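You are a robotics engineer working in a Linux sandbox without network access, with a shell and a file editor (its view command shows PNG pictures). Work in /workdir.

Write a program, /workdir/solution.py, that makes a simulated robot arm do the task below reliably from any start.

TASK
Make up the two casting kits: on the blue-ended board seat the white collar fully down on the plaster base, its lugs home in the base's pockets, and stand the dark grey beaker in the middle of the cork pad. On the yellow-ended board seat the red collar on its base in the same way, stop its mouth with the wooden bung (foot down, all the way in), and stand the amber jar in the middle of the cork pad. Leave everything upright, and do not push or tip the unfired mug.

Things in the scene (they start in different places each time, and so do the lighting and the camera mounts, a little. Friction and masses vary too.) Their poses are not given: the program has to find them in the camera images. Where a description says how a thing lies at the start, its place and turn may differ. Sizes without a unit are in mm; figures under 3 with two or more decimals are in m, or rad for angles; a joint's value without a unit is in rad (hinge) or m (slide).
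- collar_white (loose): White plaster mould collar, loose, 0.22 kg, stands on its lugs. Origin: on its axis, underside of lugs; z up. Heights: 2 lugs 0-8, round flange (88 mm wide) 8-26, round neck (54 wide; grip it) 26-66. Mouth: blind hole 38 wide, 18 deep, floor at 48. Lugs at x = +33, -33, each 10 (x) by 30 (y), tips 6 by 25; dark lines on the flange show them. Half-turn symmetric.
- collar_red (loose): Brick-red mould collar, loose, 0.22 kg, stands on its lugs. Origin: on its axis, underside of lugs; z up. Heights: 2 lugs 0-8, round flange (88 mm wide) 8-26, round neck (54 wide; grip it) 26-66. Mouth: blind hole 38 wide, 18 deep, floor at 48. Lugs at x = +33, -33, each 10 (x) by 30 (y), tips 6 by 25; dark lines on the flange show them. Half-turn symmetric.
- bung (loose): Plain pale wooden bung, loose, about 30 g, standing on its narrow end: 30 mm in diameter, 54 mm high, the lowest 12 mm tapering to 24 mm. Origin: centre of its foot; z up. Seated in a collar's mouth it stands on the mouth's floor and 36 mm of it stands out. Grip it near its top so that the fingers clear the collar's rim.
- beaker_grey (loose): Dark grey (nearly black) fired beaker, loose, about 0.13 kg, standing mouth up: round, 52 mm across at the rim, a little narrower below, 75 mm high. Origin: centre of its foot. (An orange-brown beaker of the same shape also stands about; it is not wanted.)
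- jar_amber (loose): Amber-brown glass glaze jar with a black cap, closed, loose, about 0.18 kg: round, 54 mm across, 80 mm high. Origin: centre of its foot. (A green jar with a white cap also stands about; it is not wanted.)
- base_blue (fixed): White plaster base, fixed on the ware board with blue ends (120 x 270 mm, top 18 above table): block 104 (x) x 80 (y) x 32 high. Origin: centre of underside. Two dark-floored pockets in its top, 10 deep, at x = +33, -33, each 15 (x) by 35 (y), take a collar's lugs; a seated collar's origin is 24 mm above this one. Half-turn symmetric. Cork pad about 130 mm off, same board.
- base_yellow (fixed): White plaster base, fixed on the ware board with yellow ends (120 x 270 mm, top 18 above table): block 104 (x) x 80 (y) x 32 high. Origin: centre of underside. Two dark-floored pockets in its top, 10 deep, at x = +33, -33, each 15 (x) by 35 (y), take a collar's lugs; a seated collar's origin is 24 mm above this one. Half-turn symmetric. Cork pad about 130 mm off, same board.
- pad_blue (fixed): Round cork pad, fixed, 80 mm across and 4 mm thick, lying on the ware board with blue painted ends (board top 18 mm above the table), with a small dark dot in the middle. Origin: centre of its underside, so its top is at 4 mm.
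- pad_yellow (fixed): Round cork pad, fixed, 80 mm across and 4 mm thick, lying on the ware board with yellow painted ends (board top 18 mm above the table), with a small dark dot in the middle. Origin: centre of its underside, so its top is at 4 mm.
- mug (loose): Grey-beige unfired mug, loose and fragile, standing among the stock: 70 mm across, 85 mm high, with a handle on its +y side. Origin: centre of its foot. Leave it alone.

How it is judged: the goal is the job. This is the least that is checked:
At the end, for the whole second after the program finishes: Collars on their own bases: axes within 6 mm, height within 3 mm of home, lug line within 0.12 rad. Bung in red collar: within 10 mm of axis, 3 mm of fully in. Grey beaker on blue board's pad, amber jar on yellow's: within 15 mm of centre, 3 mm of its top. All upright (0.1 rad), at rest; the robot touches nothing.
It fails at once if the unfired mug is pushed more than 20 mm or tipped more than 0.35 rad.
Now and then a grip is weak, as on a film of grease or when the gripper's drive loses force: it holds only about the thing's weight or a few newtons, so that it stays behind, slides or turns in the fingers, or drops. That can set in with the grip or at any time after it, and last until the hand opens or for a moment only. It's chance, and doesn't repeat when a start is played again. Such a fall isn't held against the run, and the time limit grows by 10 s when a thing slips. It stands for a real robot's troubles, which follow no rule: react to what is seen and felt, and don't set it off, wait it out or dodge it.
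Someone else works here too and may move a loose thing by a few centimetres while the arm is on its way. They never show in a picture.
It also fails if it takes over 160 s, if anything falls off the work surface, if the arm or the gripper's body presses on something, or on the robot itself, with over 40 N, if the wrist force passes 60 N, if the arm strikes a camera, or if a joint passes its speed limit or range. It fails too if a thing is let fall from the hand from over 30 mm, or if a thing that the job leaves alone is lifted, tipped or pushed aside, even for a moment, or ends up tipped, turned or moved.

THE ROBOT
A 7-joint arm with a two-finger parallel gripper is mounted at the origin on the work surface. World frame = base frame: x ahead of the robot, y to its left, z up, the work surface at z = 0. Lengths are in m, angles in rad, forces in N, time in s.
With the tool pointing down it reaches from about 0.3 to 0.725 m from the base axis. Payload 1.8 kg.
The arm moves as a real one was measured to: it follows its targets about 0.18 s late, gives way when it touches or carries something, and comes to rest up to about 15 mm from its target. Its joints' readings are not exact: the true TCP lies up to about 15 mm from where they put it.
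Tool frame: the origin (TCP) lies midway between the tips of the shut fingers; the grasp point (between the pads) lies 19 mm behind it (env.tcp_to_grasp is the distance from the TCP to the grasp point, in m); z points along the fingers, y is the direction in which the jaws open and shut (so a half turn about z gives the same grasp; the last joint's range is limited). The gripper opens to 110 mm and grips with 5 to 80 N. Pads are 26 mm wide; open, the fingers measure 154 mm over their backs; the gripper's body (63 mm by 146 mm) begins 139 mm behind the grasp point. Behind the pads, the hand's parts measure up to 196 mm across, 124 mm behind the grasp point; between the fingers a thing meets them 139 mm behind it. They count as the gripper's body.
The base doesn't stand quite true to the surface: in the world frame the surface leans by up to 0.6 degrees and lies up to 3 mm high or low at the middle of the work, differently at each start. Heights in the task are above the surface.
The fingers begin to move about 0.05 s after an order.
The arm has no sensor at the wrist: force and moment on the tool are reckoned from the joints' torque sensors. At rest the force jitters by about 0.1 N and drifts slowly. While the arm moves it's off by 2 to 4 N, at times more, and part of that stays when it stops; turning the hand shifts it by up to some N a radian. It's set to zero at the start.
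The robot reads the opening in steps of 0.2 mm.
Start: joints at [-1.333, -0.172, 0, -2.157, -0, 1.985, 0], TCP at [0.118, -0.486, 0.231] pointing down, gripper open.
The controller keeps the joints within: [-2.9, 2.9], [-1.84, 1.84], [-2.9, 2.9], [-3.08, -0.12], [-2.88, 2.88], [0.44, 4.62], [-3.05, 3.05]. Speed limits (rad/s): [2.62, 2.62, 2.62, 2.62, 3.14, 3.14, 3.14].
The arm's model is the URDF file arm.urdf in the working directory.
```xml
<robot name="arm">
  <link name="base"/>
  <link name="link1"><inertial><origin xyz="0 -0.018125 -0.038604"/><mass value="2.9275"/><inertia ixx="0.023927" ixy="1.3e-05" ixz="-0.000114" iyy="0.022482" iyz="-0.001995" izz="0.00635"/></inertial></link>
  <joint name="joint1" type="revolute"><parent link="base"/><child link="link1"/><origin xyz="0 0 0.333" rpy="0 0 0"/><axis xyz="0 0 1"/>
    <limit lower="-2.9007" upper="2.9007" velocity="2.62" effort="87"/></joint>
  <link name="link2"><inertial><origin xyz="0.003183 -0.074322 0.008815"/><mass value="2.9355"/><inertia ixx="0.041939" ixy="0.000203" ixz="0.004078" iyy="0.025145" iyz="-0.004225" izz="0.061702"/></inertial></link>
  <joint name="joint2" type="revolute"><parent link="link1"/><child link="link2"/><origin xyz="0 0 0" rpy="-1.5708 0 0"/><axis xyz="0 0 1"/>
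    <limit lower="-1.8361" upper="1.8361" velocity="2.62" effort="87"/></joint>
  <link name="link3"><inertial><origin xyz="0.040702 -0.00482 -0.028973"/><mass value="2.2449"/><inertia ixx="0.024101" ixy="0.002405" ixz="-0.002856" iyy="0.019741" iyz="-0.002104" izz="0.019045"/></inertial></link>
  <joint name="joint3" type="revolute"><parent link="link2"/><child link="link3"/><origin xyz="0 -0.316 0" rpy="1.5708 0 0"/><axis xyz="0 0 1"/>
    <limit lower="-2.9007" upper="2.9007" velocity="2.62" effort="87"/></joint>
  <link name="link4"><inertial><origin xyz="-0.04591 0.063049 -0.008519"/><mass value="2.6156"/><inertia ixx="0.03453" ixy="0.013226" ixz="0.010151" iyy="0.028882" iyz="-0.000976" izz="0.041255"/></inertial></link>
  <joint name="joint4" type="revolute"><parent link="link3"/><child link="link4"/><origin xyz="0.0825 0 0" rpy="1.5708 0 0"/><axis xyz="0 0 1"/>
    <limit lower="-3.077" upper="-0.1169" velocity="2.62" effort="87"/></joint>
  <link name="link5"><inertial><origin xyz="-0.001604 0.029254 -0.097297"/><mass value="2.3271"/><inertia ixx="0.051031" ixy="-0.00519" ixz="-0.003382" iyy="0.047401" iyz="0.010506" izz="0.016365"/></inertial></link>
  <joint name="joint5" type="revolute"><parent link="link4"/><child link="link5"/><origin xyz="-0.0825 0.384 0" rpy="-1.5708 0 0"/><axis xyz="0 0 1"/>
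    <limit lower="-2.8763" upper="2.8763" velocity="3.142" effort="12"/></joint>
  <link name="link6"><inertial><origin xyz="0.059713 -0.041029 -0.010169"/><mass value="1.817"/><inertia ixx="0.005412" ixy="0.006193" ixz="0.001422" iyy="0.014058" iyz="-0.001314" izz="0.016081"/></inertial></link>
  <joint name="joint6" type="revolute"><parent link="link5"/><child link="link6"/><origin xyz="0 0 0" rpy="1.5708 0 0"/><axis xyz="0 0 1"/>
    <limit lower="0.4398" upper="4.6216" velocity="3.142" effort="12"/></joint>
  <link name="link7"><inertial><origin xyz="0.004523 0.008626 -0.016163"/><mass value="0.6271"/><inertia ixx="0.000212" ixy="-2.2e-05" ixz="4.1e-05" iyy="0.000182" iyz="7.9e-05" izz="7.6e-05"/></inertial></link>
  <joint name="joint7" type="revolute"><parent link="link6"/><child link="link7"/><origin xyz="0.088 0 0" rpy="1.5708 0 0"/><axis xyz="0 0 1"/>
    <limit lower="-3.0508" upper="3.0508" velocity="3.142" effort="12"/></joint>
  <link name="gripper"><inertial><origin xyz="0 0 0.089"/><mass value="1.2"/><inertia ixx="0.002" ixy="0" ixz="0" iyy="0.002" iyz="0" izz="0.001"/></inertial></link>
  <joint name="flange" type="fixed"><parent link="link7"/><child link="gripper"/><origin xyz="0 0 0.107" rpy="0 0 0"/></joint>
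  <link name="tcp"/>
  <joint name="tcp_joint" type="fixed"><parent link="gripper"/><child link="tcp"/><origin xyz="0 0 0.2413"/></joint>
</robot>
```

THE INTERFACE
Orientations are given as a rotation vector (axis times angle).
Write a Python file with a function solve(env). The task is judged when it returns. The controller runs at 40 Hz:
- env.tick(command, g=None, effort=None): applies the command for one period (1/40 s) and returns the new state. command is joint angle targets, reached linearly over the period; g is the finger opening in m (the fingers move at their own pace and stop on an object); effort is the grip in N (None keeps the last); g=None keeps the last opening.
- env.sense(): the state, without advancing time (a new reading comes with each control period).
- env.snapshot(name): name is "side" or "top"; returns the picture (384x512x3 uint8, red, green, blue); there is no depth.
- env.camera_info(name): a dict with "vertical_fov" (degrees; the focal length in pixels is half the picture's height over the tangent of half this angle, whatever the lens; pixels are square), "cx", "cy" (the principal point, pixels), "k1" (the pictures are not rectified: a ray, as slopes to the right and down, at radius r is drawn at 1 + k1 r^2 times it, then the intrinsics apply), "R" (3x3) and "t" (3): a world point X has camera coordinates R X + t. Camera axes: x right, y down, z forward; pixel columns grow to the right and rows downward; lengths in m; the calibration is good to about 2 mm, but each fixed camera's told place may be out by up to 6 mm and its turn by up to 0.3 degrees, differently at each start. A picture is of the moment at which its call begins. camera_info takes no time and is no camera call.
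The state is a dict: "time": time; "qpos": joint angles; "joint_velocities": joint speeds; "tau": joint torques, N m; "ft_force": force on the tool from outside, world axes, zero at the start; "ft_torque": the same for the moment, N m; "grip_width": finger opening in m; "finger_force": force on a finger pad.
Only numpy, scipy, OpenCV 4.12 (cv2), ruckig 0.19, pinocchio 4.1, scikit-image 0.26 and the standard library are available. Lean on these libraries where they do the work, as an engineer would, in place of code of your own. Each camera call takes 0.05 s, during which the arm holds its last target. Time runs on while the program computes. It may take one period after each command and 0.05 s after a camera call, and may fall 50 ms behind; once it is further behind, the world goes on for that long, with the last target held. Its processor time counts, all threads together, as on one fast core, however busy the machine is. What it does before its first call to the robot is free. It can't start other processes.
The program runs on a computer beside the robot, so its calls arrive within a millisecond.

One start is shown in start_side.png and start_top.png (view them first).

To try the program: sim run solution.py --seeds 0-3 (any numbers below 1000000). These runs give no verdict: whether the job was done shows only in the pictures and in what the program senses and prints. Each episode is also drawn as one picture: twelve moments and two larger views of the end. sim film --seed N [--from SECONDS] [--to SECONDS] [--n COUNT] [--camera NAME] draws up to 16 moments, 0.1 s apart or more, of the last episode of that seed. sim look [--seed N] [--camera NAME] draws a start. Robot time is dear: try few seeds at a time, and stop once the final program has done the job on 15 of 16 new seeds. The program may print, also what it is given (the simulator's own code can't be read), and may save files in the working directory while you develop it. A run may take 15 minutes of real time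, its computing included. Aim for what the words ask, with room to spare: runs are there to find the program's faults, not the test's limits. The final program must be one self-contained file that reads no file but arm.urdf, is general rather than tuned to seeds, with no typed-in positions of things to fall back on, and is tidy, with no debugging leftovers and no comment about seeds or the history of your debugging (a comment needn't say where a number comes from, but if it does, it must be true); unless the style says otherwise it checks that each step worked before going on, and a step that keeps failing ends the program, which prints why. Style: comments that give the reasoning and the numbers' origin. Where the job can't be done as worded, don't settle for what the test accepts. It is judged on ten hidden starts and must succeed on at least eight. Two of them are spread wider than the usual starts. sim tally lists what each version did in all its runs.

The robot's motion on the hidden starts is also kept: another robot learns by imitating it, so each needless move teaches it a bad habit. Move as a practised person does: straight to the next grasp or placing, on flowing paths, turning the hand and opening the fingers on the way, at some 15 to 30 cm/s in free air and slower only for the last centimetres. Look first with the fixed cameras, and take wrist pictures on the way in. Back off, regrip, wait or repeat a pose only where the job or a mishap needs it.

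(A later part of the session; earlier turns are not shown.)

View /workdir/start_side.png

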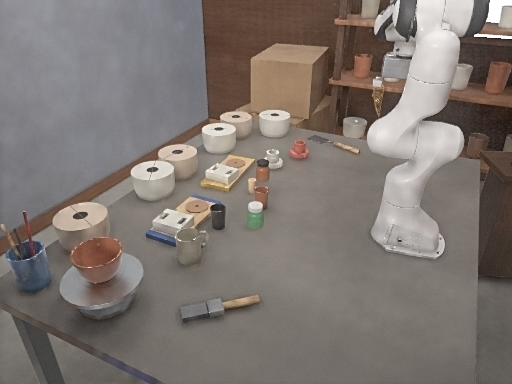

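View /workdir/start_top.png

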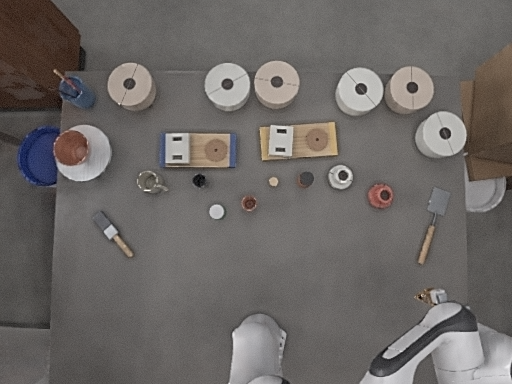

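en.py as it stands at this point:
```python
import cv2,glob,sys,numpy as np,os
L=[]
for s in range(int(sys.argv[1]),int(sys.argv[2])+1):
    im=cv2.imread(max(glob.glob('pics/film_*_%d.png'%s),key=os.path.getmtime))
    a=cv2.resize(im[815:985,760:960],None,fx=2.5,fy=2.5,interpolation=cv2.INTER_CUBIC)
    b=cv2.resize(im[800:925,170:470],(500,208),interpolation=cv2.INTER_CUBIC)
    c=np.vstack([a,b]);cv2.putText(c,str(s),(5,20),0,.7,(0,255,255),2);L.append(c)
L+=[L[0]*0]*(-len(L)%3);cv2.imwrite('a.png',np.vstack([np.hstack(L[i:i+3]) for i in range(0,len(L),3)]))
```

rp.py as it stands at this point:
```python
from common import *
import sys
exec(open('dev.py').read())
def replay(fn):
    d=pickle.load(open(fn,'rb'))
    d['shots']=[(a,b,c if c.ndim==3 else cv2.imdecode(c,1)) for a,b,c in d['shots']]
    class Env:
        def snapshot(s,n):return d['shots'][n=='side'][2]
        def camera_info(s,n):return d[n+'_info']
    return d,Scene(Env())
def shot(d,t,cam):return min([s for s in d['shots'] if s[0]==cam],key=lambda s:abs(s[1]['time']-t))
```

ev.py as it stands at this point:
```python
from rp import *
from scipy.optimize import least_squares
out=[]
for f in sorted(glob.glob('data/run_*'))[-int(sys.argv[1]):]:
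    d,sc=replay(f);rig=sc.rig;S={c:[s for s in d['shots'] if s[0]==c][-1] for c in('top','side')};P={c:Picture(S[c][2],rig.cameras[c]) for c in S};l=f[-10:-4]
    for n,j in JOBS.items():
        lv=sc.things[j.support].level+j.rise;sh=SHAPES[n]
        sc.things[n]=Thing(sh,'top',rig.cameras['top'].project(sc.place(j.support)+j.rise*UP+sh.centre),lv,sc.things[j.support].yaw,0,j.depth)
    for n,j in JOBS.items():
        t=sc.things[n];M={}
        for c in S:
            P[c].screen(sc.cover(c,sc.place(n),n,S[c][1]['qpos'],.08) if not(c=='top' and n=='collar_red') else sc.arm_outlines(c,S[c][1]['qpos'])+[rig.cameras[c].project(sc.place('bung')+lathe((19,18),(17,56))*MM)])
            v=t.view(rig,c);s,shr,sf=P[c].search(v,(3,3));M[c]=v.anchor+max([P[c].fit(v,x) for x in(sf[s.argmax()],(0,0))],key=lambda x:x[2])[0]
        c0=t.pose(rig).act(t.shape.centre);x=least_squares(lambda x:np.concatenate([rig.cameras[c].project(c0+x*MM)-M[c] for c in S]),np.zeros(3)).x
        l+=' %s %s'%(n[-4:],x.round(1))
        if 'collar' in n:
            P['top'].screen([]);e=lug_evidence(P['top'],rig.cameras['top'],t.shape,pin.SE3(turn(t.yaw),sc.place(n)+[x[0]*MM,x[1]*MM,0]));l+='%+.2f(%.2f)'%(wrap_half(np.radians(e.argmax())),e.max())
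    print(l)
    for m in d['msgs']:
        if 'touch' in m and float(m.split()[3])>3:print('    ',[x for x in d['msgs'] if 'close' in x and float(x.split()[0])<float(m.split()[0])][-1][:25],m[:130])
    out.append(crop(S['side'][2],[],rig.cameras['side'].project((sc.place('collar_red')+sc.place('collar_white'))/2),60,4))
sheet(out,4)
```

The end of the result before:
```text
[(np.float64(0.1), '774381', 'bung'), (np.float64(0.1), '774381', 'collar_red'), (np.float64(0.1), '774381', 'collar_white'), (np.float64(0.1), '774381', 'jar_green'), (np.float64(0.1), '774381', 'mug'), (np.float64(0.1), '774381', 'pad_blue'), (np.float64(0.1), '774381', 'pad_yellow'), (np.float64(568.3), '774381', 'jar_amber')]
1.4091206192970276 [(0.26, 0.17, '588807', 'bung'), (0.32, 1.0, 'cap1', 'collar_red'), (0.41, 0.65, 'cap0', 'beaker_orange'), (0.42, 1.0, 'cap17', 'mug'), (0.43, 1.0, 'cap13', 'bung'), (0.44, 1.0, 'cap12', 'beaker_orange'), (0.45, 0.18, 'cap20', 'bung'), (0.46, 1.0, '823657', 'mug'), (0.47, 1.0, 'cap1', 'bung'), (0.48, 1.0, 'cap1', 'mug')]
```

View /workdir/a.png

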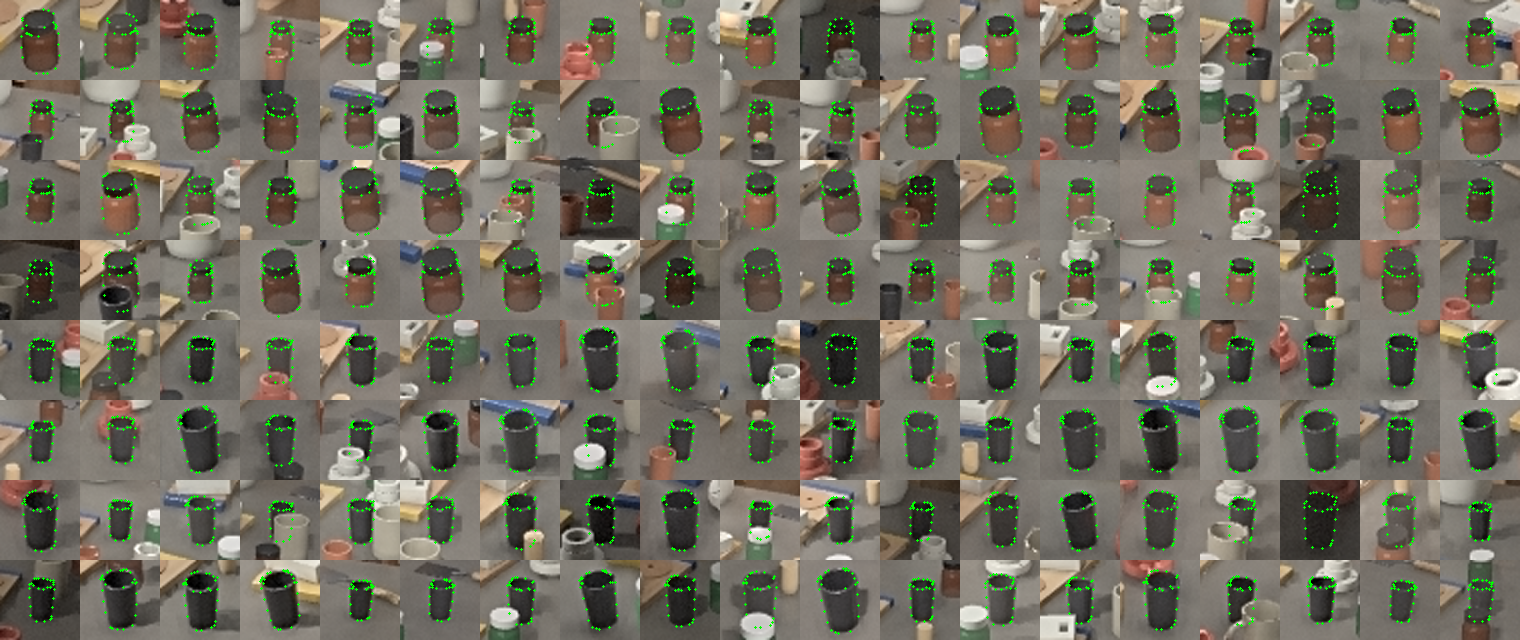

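```bash
cd /workdir && md5sum solution.py; sim run solution.py --seeds 110-115 | cut -c1-250 | grep -v -e drawn -e printed; python3 en.py 110 115
```

View /workdir/a.png

```text
24b0296216f8f9835de5a3307d26a549  solution.py
seed 110: ran (26.34 s, 0.94 s of it while the program computed)
  peaks (forces smoothed over 0.04 s; joint_speed as a share of its limit): {'wrist_N': 11.29, 'joint_speed': 0.54}
    Both kits are made up.
seed 111: ran (29.1 s, 0.9 s of it while the program computed)
  peaks (forces smoothed over 0.04 s; joint_speed as a share of its limit): {'wrist_N': 11.8, 'joint_speed': 0.47}
    Both kits are made up.
seed 112: ran (32.5 s, 0.9 s of it while the program computed)
  peaks (forces smoothed over 0.04 s; joint_speed as a share of its limit): {'wrist_N': 10.82, 'joint_speed': 0.58}
    Both kits are made up.
seed 113: ran (25.81 s, 0.81 s of it while the program computed)
  peaks (forces smoothed over 0.04 s; joint_speed as a share of its limit): {'wrist_N': 10.79, 'joint_speed': 0.58}
    Both kits are made up.
seed 114: ran (33.5 s, 1.6 s of it while the program computed)
  peaks (forces smoothed over 0.04 s; joint_speed as a share of its limit): {'wrist_N': 12.12, 'joint_speed': 0.4}
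    17.5 s: the grip on the bung went weak; set it down to take it afresh
    Both kits are made up.
seed 115: ran (28.12 s, 1.02 s of it while the program computed)
  peaks (forces smoothed over 0.04 s; joint_speed as a share of its limit): {'wrist_N': 11.74, 'joint_speed': 0.55}
    Both kits are made up.
6 run
```

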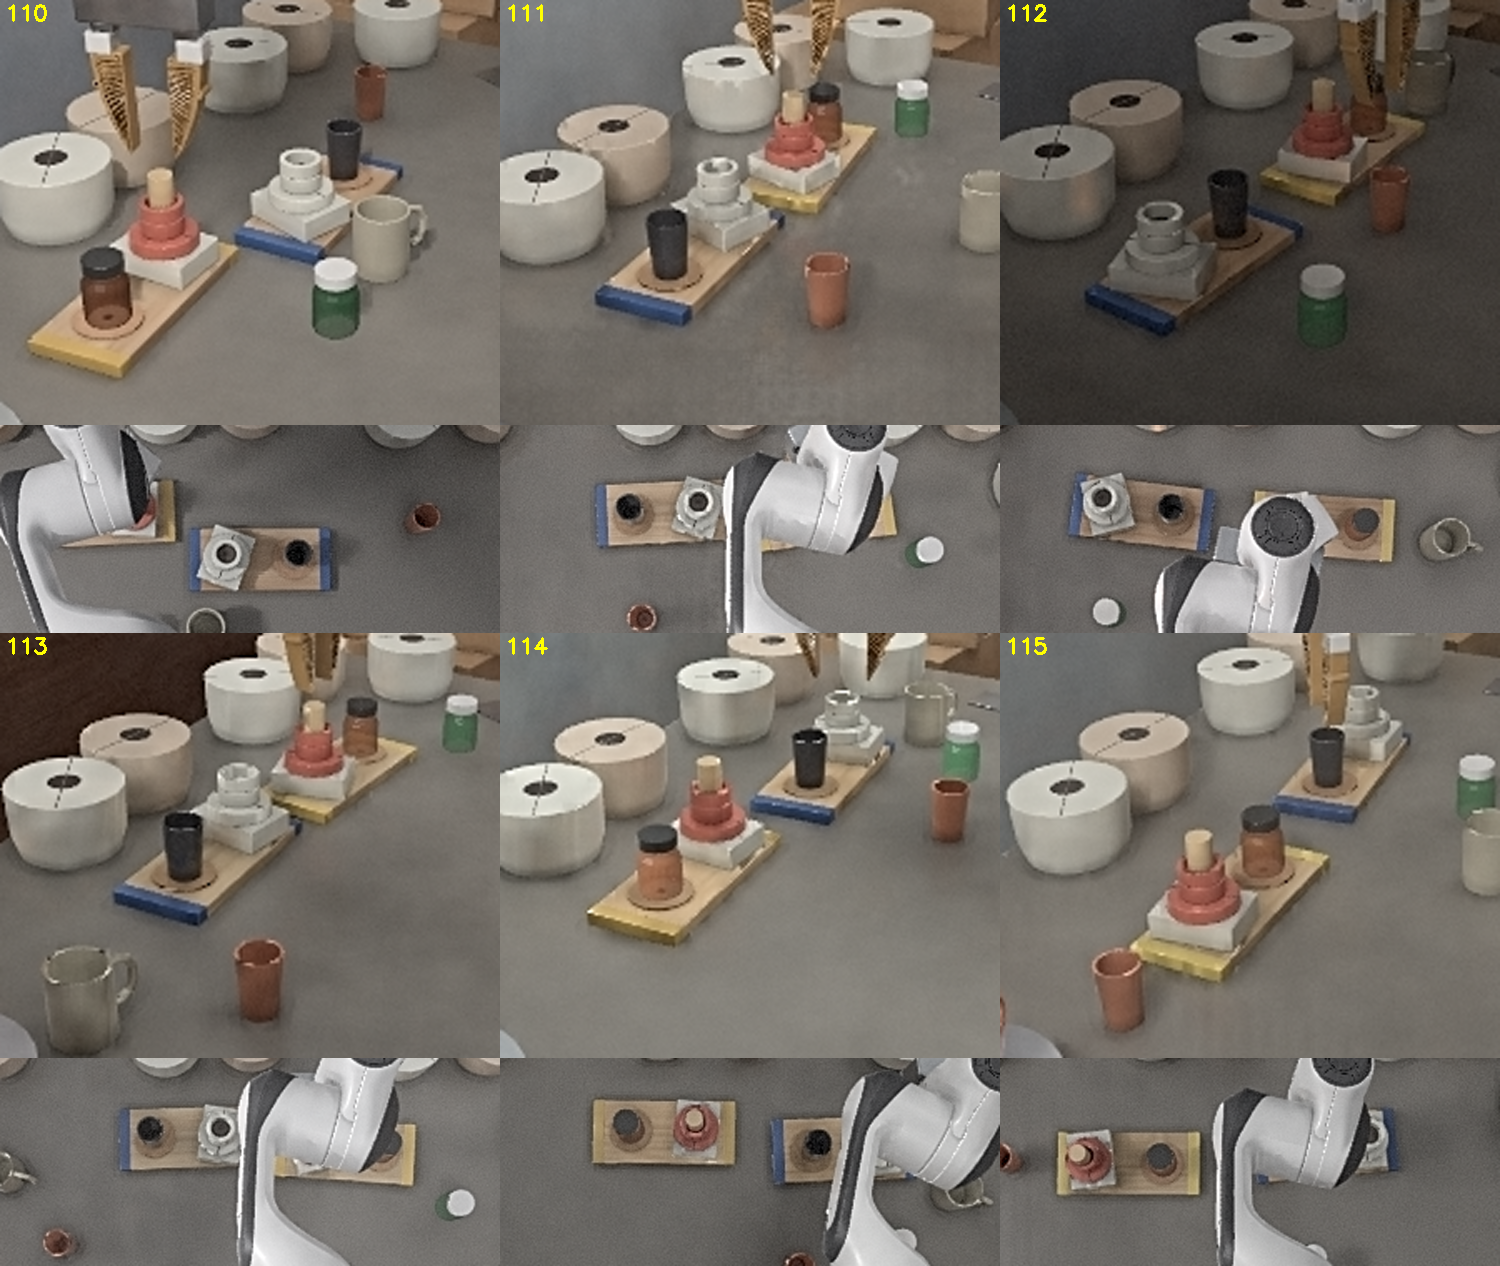

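```bash
cd /workdir && sim run solution.py --seeds 116-120 | cut -c1-250 | grep -v -e drawn -e printed; python3 en.py 116 120
```

View /workdir/a.png

```text
seed 116: ran (28.57 s, 0.97 s of it while the program computed)
  peaks (forces smoothed over 0.04 s; joint_speed as a share of its limit): {'wrist_N': 9.51, 'joint_speed': 0.57}
    Both kits are made up.
seed 117: ran (28.0 s, 0.82 s of it while the program computed)
  peaks (forces smoothed over 0.04 s; joint_speed as a share of its limit): {'wrist_N': 9.93, 'joint_speed': 0.57}; upsets: ['collar_white was moved 29 mm at 2.5 s']
    Both kits are made up.
seed 118: ran (29.17 s, 0.95 s of it while the program computed)
  peaks (forces smoothed over 0.04 s; joint_speed as a share of its limit): {'wrist_N': 11.28, 'joint_speed': 0.48}; upsets: ['collar_white was moved 15 mm at 2.3 s']
    Both kits are made up.
seed 119: ran (28.17 s, 0.99 s of it while the program computed)
  peaks (forces smoothed over 0.04 s; joint_speed as a share of its limit): {'wrist_N': 9.64, 'joint_speed': 0.4}; upsets: ['collar_white was moved 27 mm at 2.2 s']
    Both kits are made up.
seed 120: ran (29.62 s, 1.04 s of it while the program computed)
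  peaks (forces smoothed over 0.04 s; joint_speed as a share of its limit): {'wrist_N': 10.91, 'joint_speed': 0.57}
    Both kits are made up.
5 run
```

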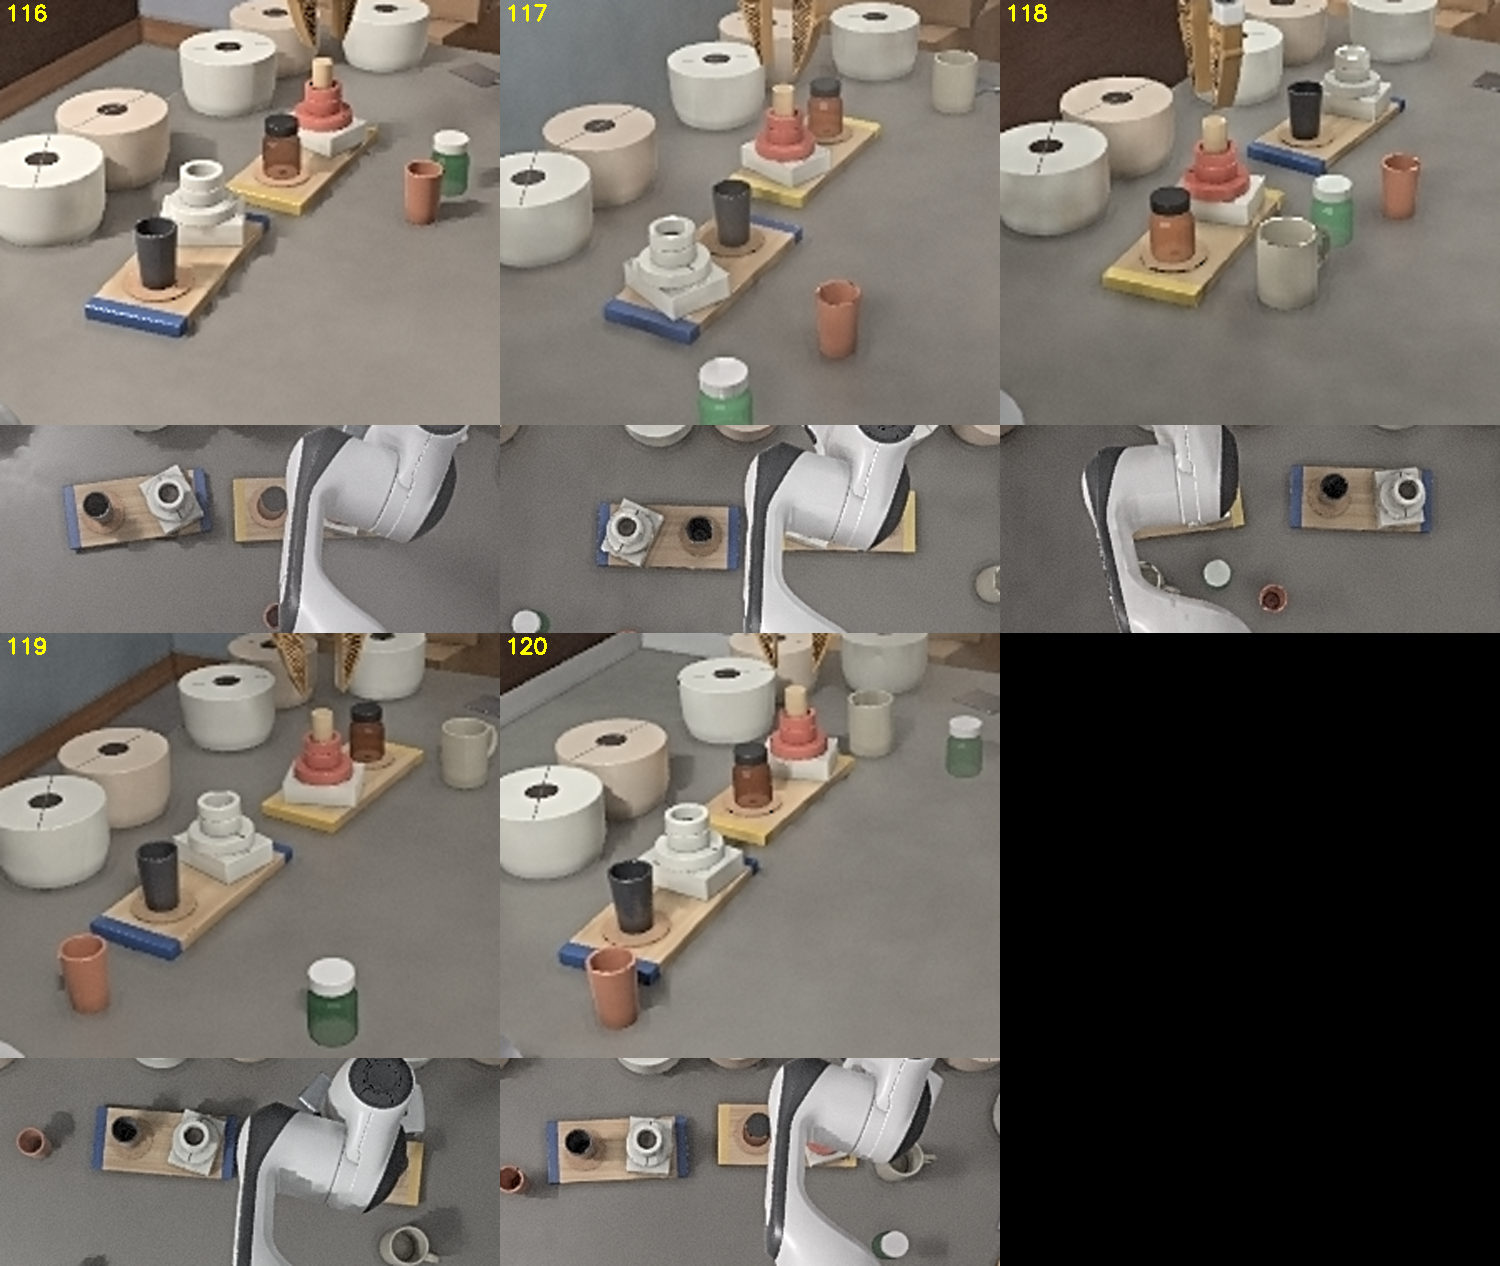

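```bash
cd /workdir && sim run solution.py --seeds 121-125 | cut -c1-250 | grep -v -e drawn -e printed; python3 en.py 121 125; sim tally | tail -8; md5sum solution.py; grep -n -i -e dbg -e seed -e 'open(' solution.py; wc -l solution.py
```

View /workdir/a.png

```text
seed 121: ran (33.44 s, 0.92 s of it while the program computed)
  peaks (forces smoothed over 0.04 s; joint_speed as a share of its limit): {'wrist_N': 10.88, 'joint_speed': 0.57}; upsets: ['collar_white was moved 15 mm at 6.8 s']
    24.3 s: the grip on the bung went weak; set it down to take it afresh
    26.3 s: the grip on the bung went weak; set it down to take it afresh
    Both kits are made up.
seed 122: ran (33.58 s, 1.13 s of it while the program computed)
  peaks (forces smoothed over 0.04 s; joint_speed as a share of its limit): {'wrist_N': 9.87, 'joint_speed': 0.58}; upsets: ['collar_white was moved 25 mm at 3.3 s']
    Both kits are made up.
seed 123: ran (31.67 s, 1.0 s of it while the program computed)
  peaks (forces smoothed over 0.04 s; joint_speed as a share of its limit): {'wrist_N': 12.76, 'joint_speed': 0.44}; upsets: ['collar_white was moved 18 mm at 24.5 s']
    Both kits are made up.
seed 124: ran (30.07 s, 0.94 s of it while the program computed)
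  peaks (forces smoothed over 0.04 s; joint_speed as a share of its limit): {'wrist_N': 11.64, 'joint_speed': 0.59}
    Both kits are made up.
seed 125: ran (30.24 s, 0.97 s of it while the program computed)
  peaks (forces smoothed over 0.04 s; joint_speed as a share of its limit): {'wrist_N': 13.25, 'joint_speed': 0.51}; upsets: ['collar_white was moved 32 mm at 15.4 s']
    Both kits are made up.
5 run
version 9, dev.py: 4 runs, on seeds 60,64-66; peak wrist force 69 N, highest fall 94 mm, largest shift of a thing to be left alone 25 mm
version 10, dev.py: 8 runs, on seeds 66-73; peak wrist force 13 N, highest fall 0 mm, largest shift of a thing to be left alone 0 mm
version 11, dev.py: 8 runs, on seeds 74-81; peak wrist force 12 N, highest fall 0 mm, largest shift of a thing to be left alone 0 mm
version 12, dev.py: 4 runs, on seeds 60-61,64-65; peak wrist force 13 N, highest fall 90 mm, largest shift of a thing to be left alone 8 mm
version 13, dev.py: 3 runs, on seeds 64,82-83; peak wrist force 12 N, highest fall 5 mm, largest shift of a thing to be left alone 0 mm
version 14, solution.py: 10 runs, on seeds 100-109; peak wrist force 13 N, highest fall 0 mm, largest shift of a thing to be left alone 0 mm
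version 15, dev.py: 2 runs, on seeds 104-105; peak wrist force 12 N, highest fall 0 mm, largest shift of a thing to be left alone 0 mm
version 16, solution.py as it stands: 16 runs, on seeds 110-125; peak wrist force 13 N, highest fall 0 mm, largest shift of a thing to be left alone 2 mm
24b0296216f8f9835de5a3307d26a549  solution.py
1577 solution.py
```

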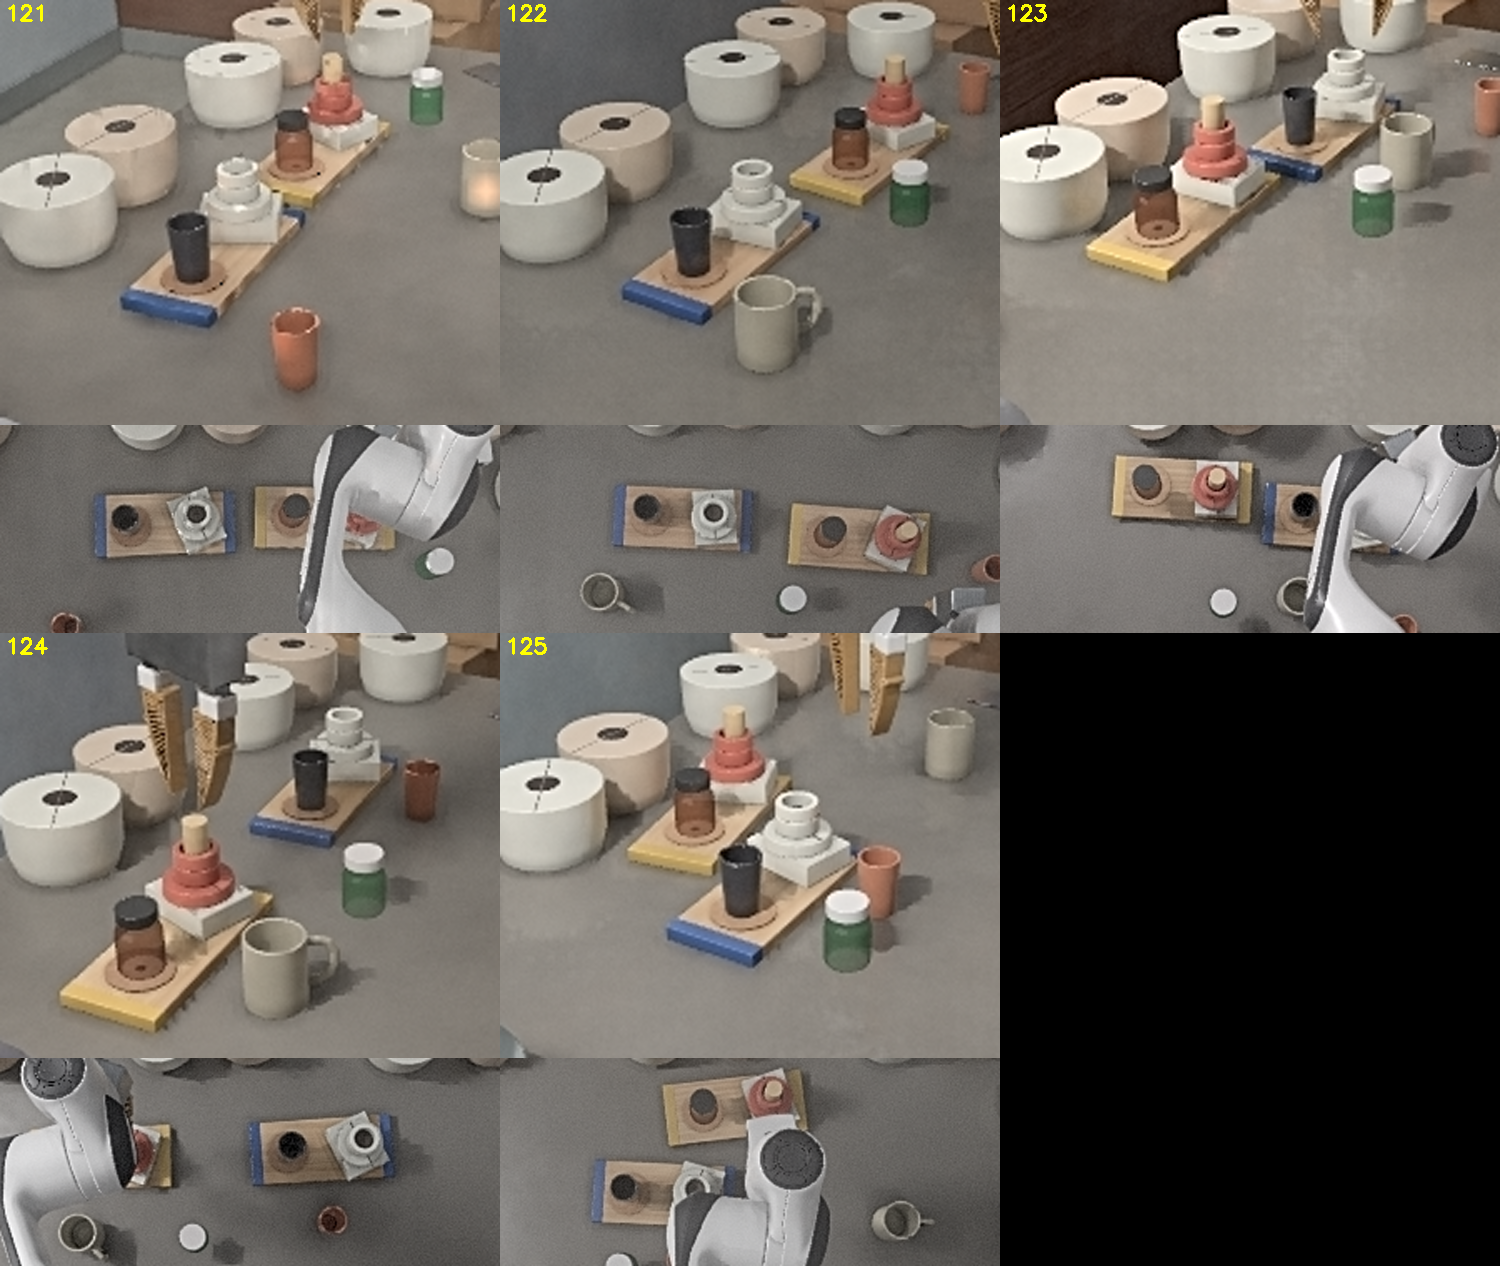

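```bash
cd /workdir && sim --help 2>&1 | head -30; sim film --seed 125 --from 0 --to 30 --n 2 --camera side; ls -t pics | head -2; python3 -c "
import cv2,glob,os;f=max(glob.glob('pics/*'),key=os.path.getmtime);print(cv2.imread(f).shape)"
```

```text
usage: sim [-h] {run,look,film,tally} ...

positional arguments:
  {run,look,film,tally}

options:
  -h, --help            show this help message and exit
picture: /workdir/pics/part_4_125.png
part_4_125.png
film_113_125.png
(450, 1200, 3)
```

```bash
cd /workdir && for s in $(seq 110 125); do sim film --seed $s --from 0 --to 40 --n 2 --camera side >/dev/null; done; cat > df.py <<'E'
import cv2,glob,os,numpy as np
L=[]
for s in range(110,126):
    im=cv2.imread(max(glob.glob('pics/part_*_%d.png'%s),key=os.path.getmtime)).astype(float);a,b=im[:,:600],im[:,600:]
    d=np.clip(128+4*cv2.GaussianBlur(b-a,(0,0),.7),0,255).astype(np.uint8)[140:330,170:400];d=cv2.resize(d,None,fx=1.7,fy=1.7,interpolation=cv2.INTER_CUBIC)
    cv2.putText(d,str(s),(5,20),0,.7,(0,255,255),2);L.append(d)
cv2.imwrite('a.png',np.vstack([np.hstack(L[i:i+4]) for i in range(0,16,4)]))
E
python3 df.py
```

View /workdir/a.png

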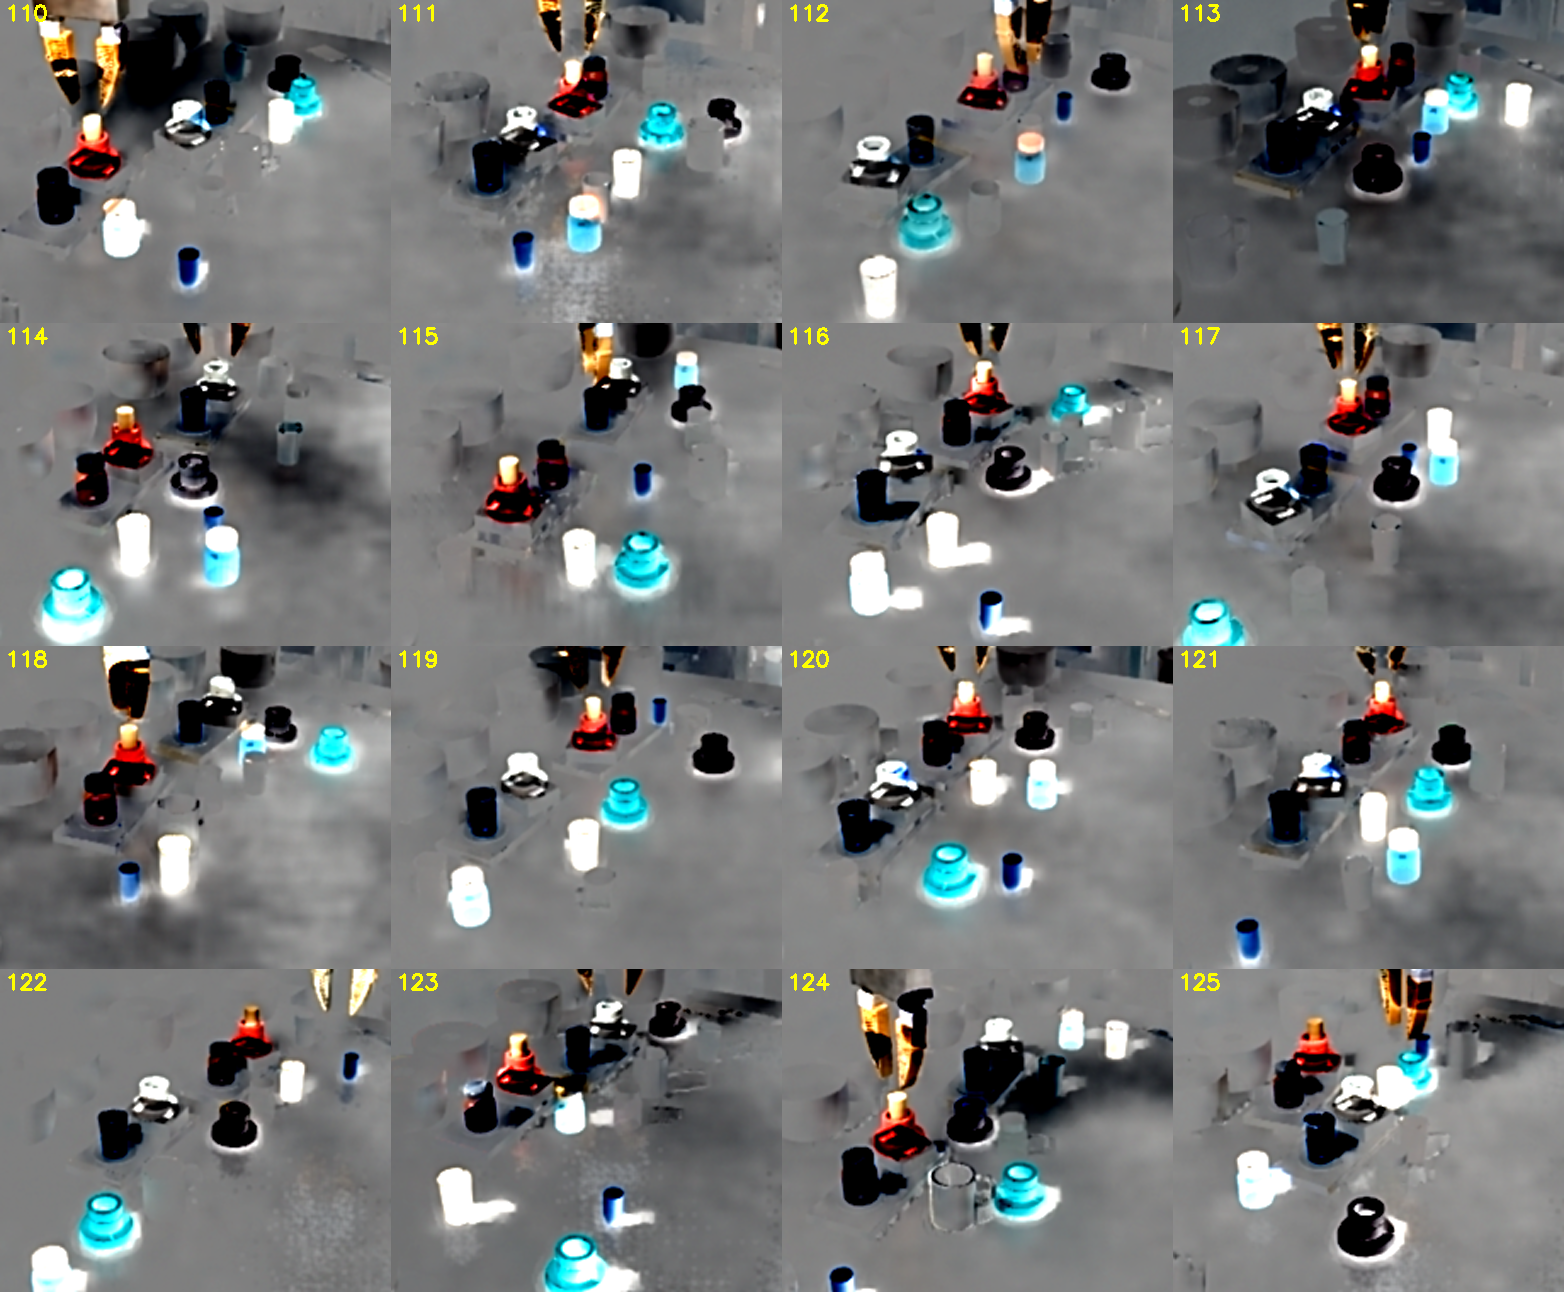

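```bash
cd /workdir && echo 1 > level; sim run dev.py --seeds 124 | cut -c1-150 | grep -v -e drawn -e printed -e hover; echo 0 > level; sim tally | tail -1; cat > t27.py <<'E'
from rp import *
d,sc=replay(sorted(glob.glob('data/run_*'))[-1]);rig=sc.rig;print({n:(sc.place(n)*1e3).round() for n in SHAPES})
t0=[float(m.split()[0]) for m in d['msgs'] if 'close collar_red' in m][0];c=sc.place('mug')+[0,0,.04]
L=[crop(d['shots'][0][2],[rig.cameras['top'].project(np.c_[sc.clutter,np.full(len(sc.clutter),.05)])],rig.cameras['top'].project(c),45,4)]
L+=[crop(s[2],[],rig.cameras['side'].project(c+[-.03,0,.02]),45,4) for s in d['shots'] if s[0]=='side' and t0-1.5<s[1]['time']<t0+3.5][:11]
sheet(L,4)
E
python3 t27.py
```

View /workdir/a.png

```text
seed 124: ran (33.83 s, 1.73 s of it while the program computed)
  peaks (forces smoothed over 0.04 s; joint_speed as a share of its limit): {'wrist_N': 10.85, 'joint_speed': 0.59}
    0.00 plan beaker_grey [ 431.7 -433.3   -1.1] yaw -2.14 open 0.073
    3.47 close beaker_grey err [0.8 0.2 1.3] seen 3.14 climb 0.2 f 0.9
    3.69 shut w 47.5 ff 40.2 err [ 1.3 -1.   0.4]
    6.32 touch gap -0.7 err [-0.5 -0.4 -0.7] f [-2.1  0.3  6.5] free -1.0 slide [ 0.6 -0.  -0.5] off [ 3.3  2.5  5.1 -7.3  5.5 -4.6 -0. ]
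    6.47 plan collar_white [565.1  22.1  -3.3] yaw -1.61 open 0.070
    8.12 close collar_white err [ 0.3 -1.1  2.1] seen 8.04 climb 0.2 f 1.3
    8.34 shut w 51.7 ff 40.2 err [ 1.7 -1.  -0.5]
    10.89 touch gap 0.5 err [0.1 0.1 0.5] f [-0.9  1.8  0.3] free -4.1 slide [ 0.6  0.1 -0.5] off [ 1.   2.3  5.3 -7.9  6.  -5.  -0.1]
    11.04 plan jar_amber [ 536.8 -440.9   -5. ] yaw -1.39 open 0.091
    12.82 close jar_amber err [1.1 1.2 3.5] seen 12.37 climb 0.2 f 1.9
    13.09 shut w 50.6 ff 40.0 err [ 1.5 -0.3  0.7]
    17.19 touch gap -0.6 err [-0.9 -0.9 -0.6] f [-2.   2.3  2.9] free -3.5 slide [-0.4  0.1  0.1] off [-0.7  4.5  7.3 -6.7  4.6 -4.  -0.1]
    17.34 plan collar_red [388.2 187.7  -1.6] yaw 0.80 open 0.077
    19.39 close collar_red err [-0.3 -0.3  0.3] seen 19.27 climb 0.2 f 1.7
    19.62 shut w 51.4 ff 40.0 err [ 1.9  0.8 -0.1]
    22.24 touch gap -0.9 err [-0.7  1.8 -0.9] f [-5.8  0.6  8.3] free -2.9 slide [ 0.7  0.  -0.3] off [-0.2  4.7  6.4 -8.2  6.8 -3.4 -0.2]
    22.39 plan bung [514.5 504.2  -1.3] yaw 1.73 open 0.046
    24.84 close bung err [0.  0.9 4.5] seen 24.64 climb 0.2 f 2.1
    25.07 shut w 26.8 ff 40.0 err [0.2 1.1 0.4]
    28.22 touch gap -0.4 err [-1.4  0.4 -0.4] f [-3.3  1.   5. ] free -0.1 slide [-0.6 -0.  -0.2] off [-1.4  3.7  6.8 -7.5  6.9 -4.5 -0.2]
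    29.59 DONE
    32.22 END hite [-0.2 -0.3](0.9) _red [-2.6 -0.3](0.6) bung [-0.6  1.5](0.8) grey [-0.1 -4. ](0.5) mber [ 0.2 -0.3](0.6)
    file run_1799226532043697058.pkl
1 run
version 17, dev.py: 1 runs, on seeds 124; peak wrist force 11 N, highest fall 0 mm, largest shift of a thing to be left alone 2 mm
{'collar_red': array([392., 187.,  -0.]), 'collar_white': array([568.,  22.,  -2.]), 'jar_green': array([466.,  56.,  -1.]), 'beaker_orange': array([ 495., -201.,   -1.]), 'beaker_grey': array([ 432., -433.,   -1.]), 'bung': array([519., 502.,  -1.]), 'mug': array([474., 264.,  -1.]), 'jar_amber': array([ 541., -439.,   -2.])}
```

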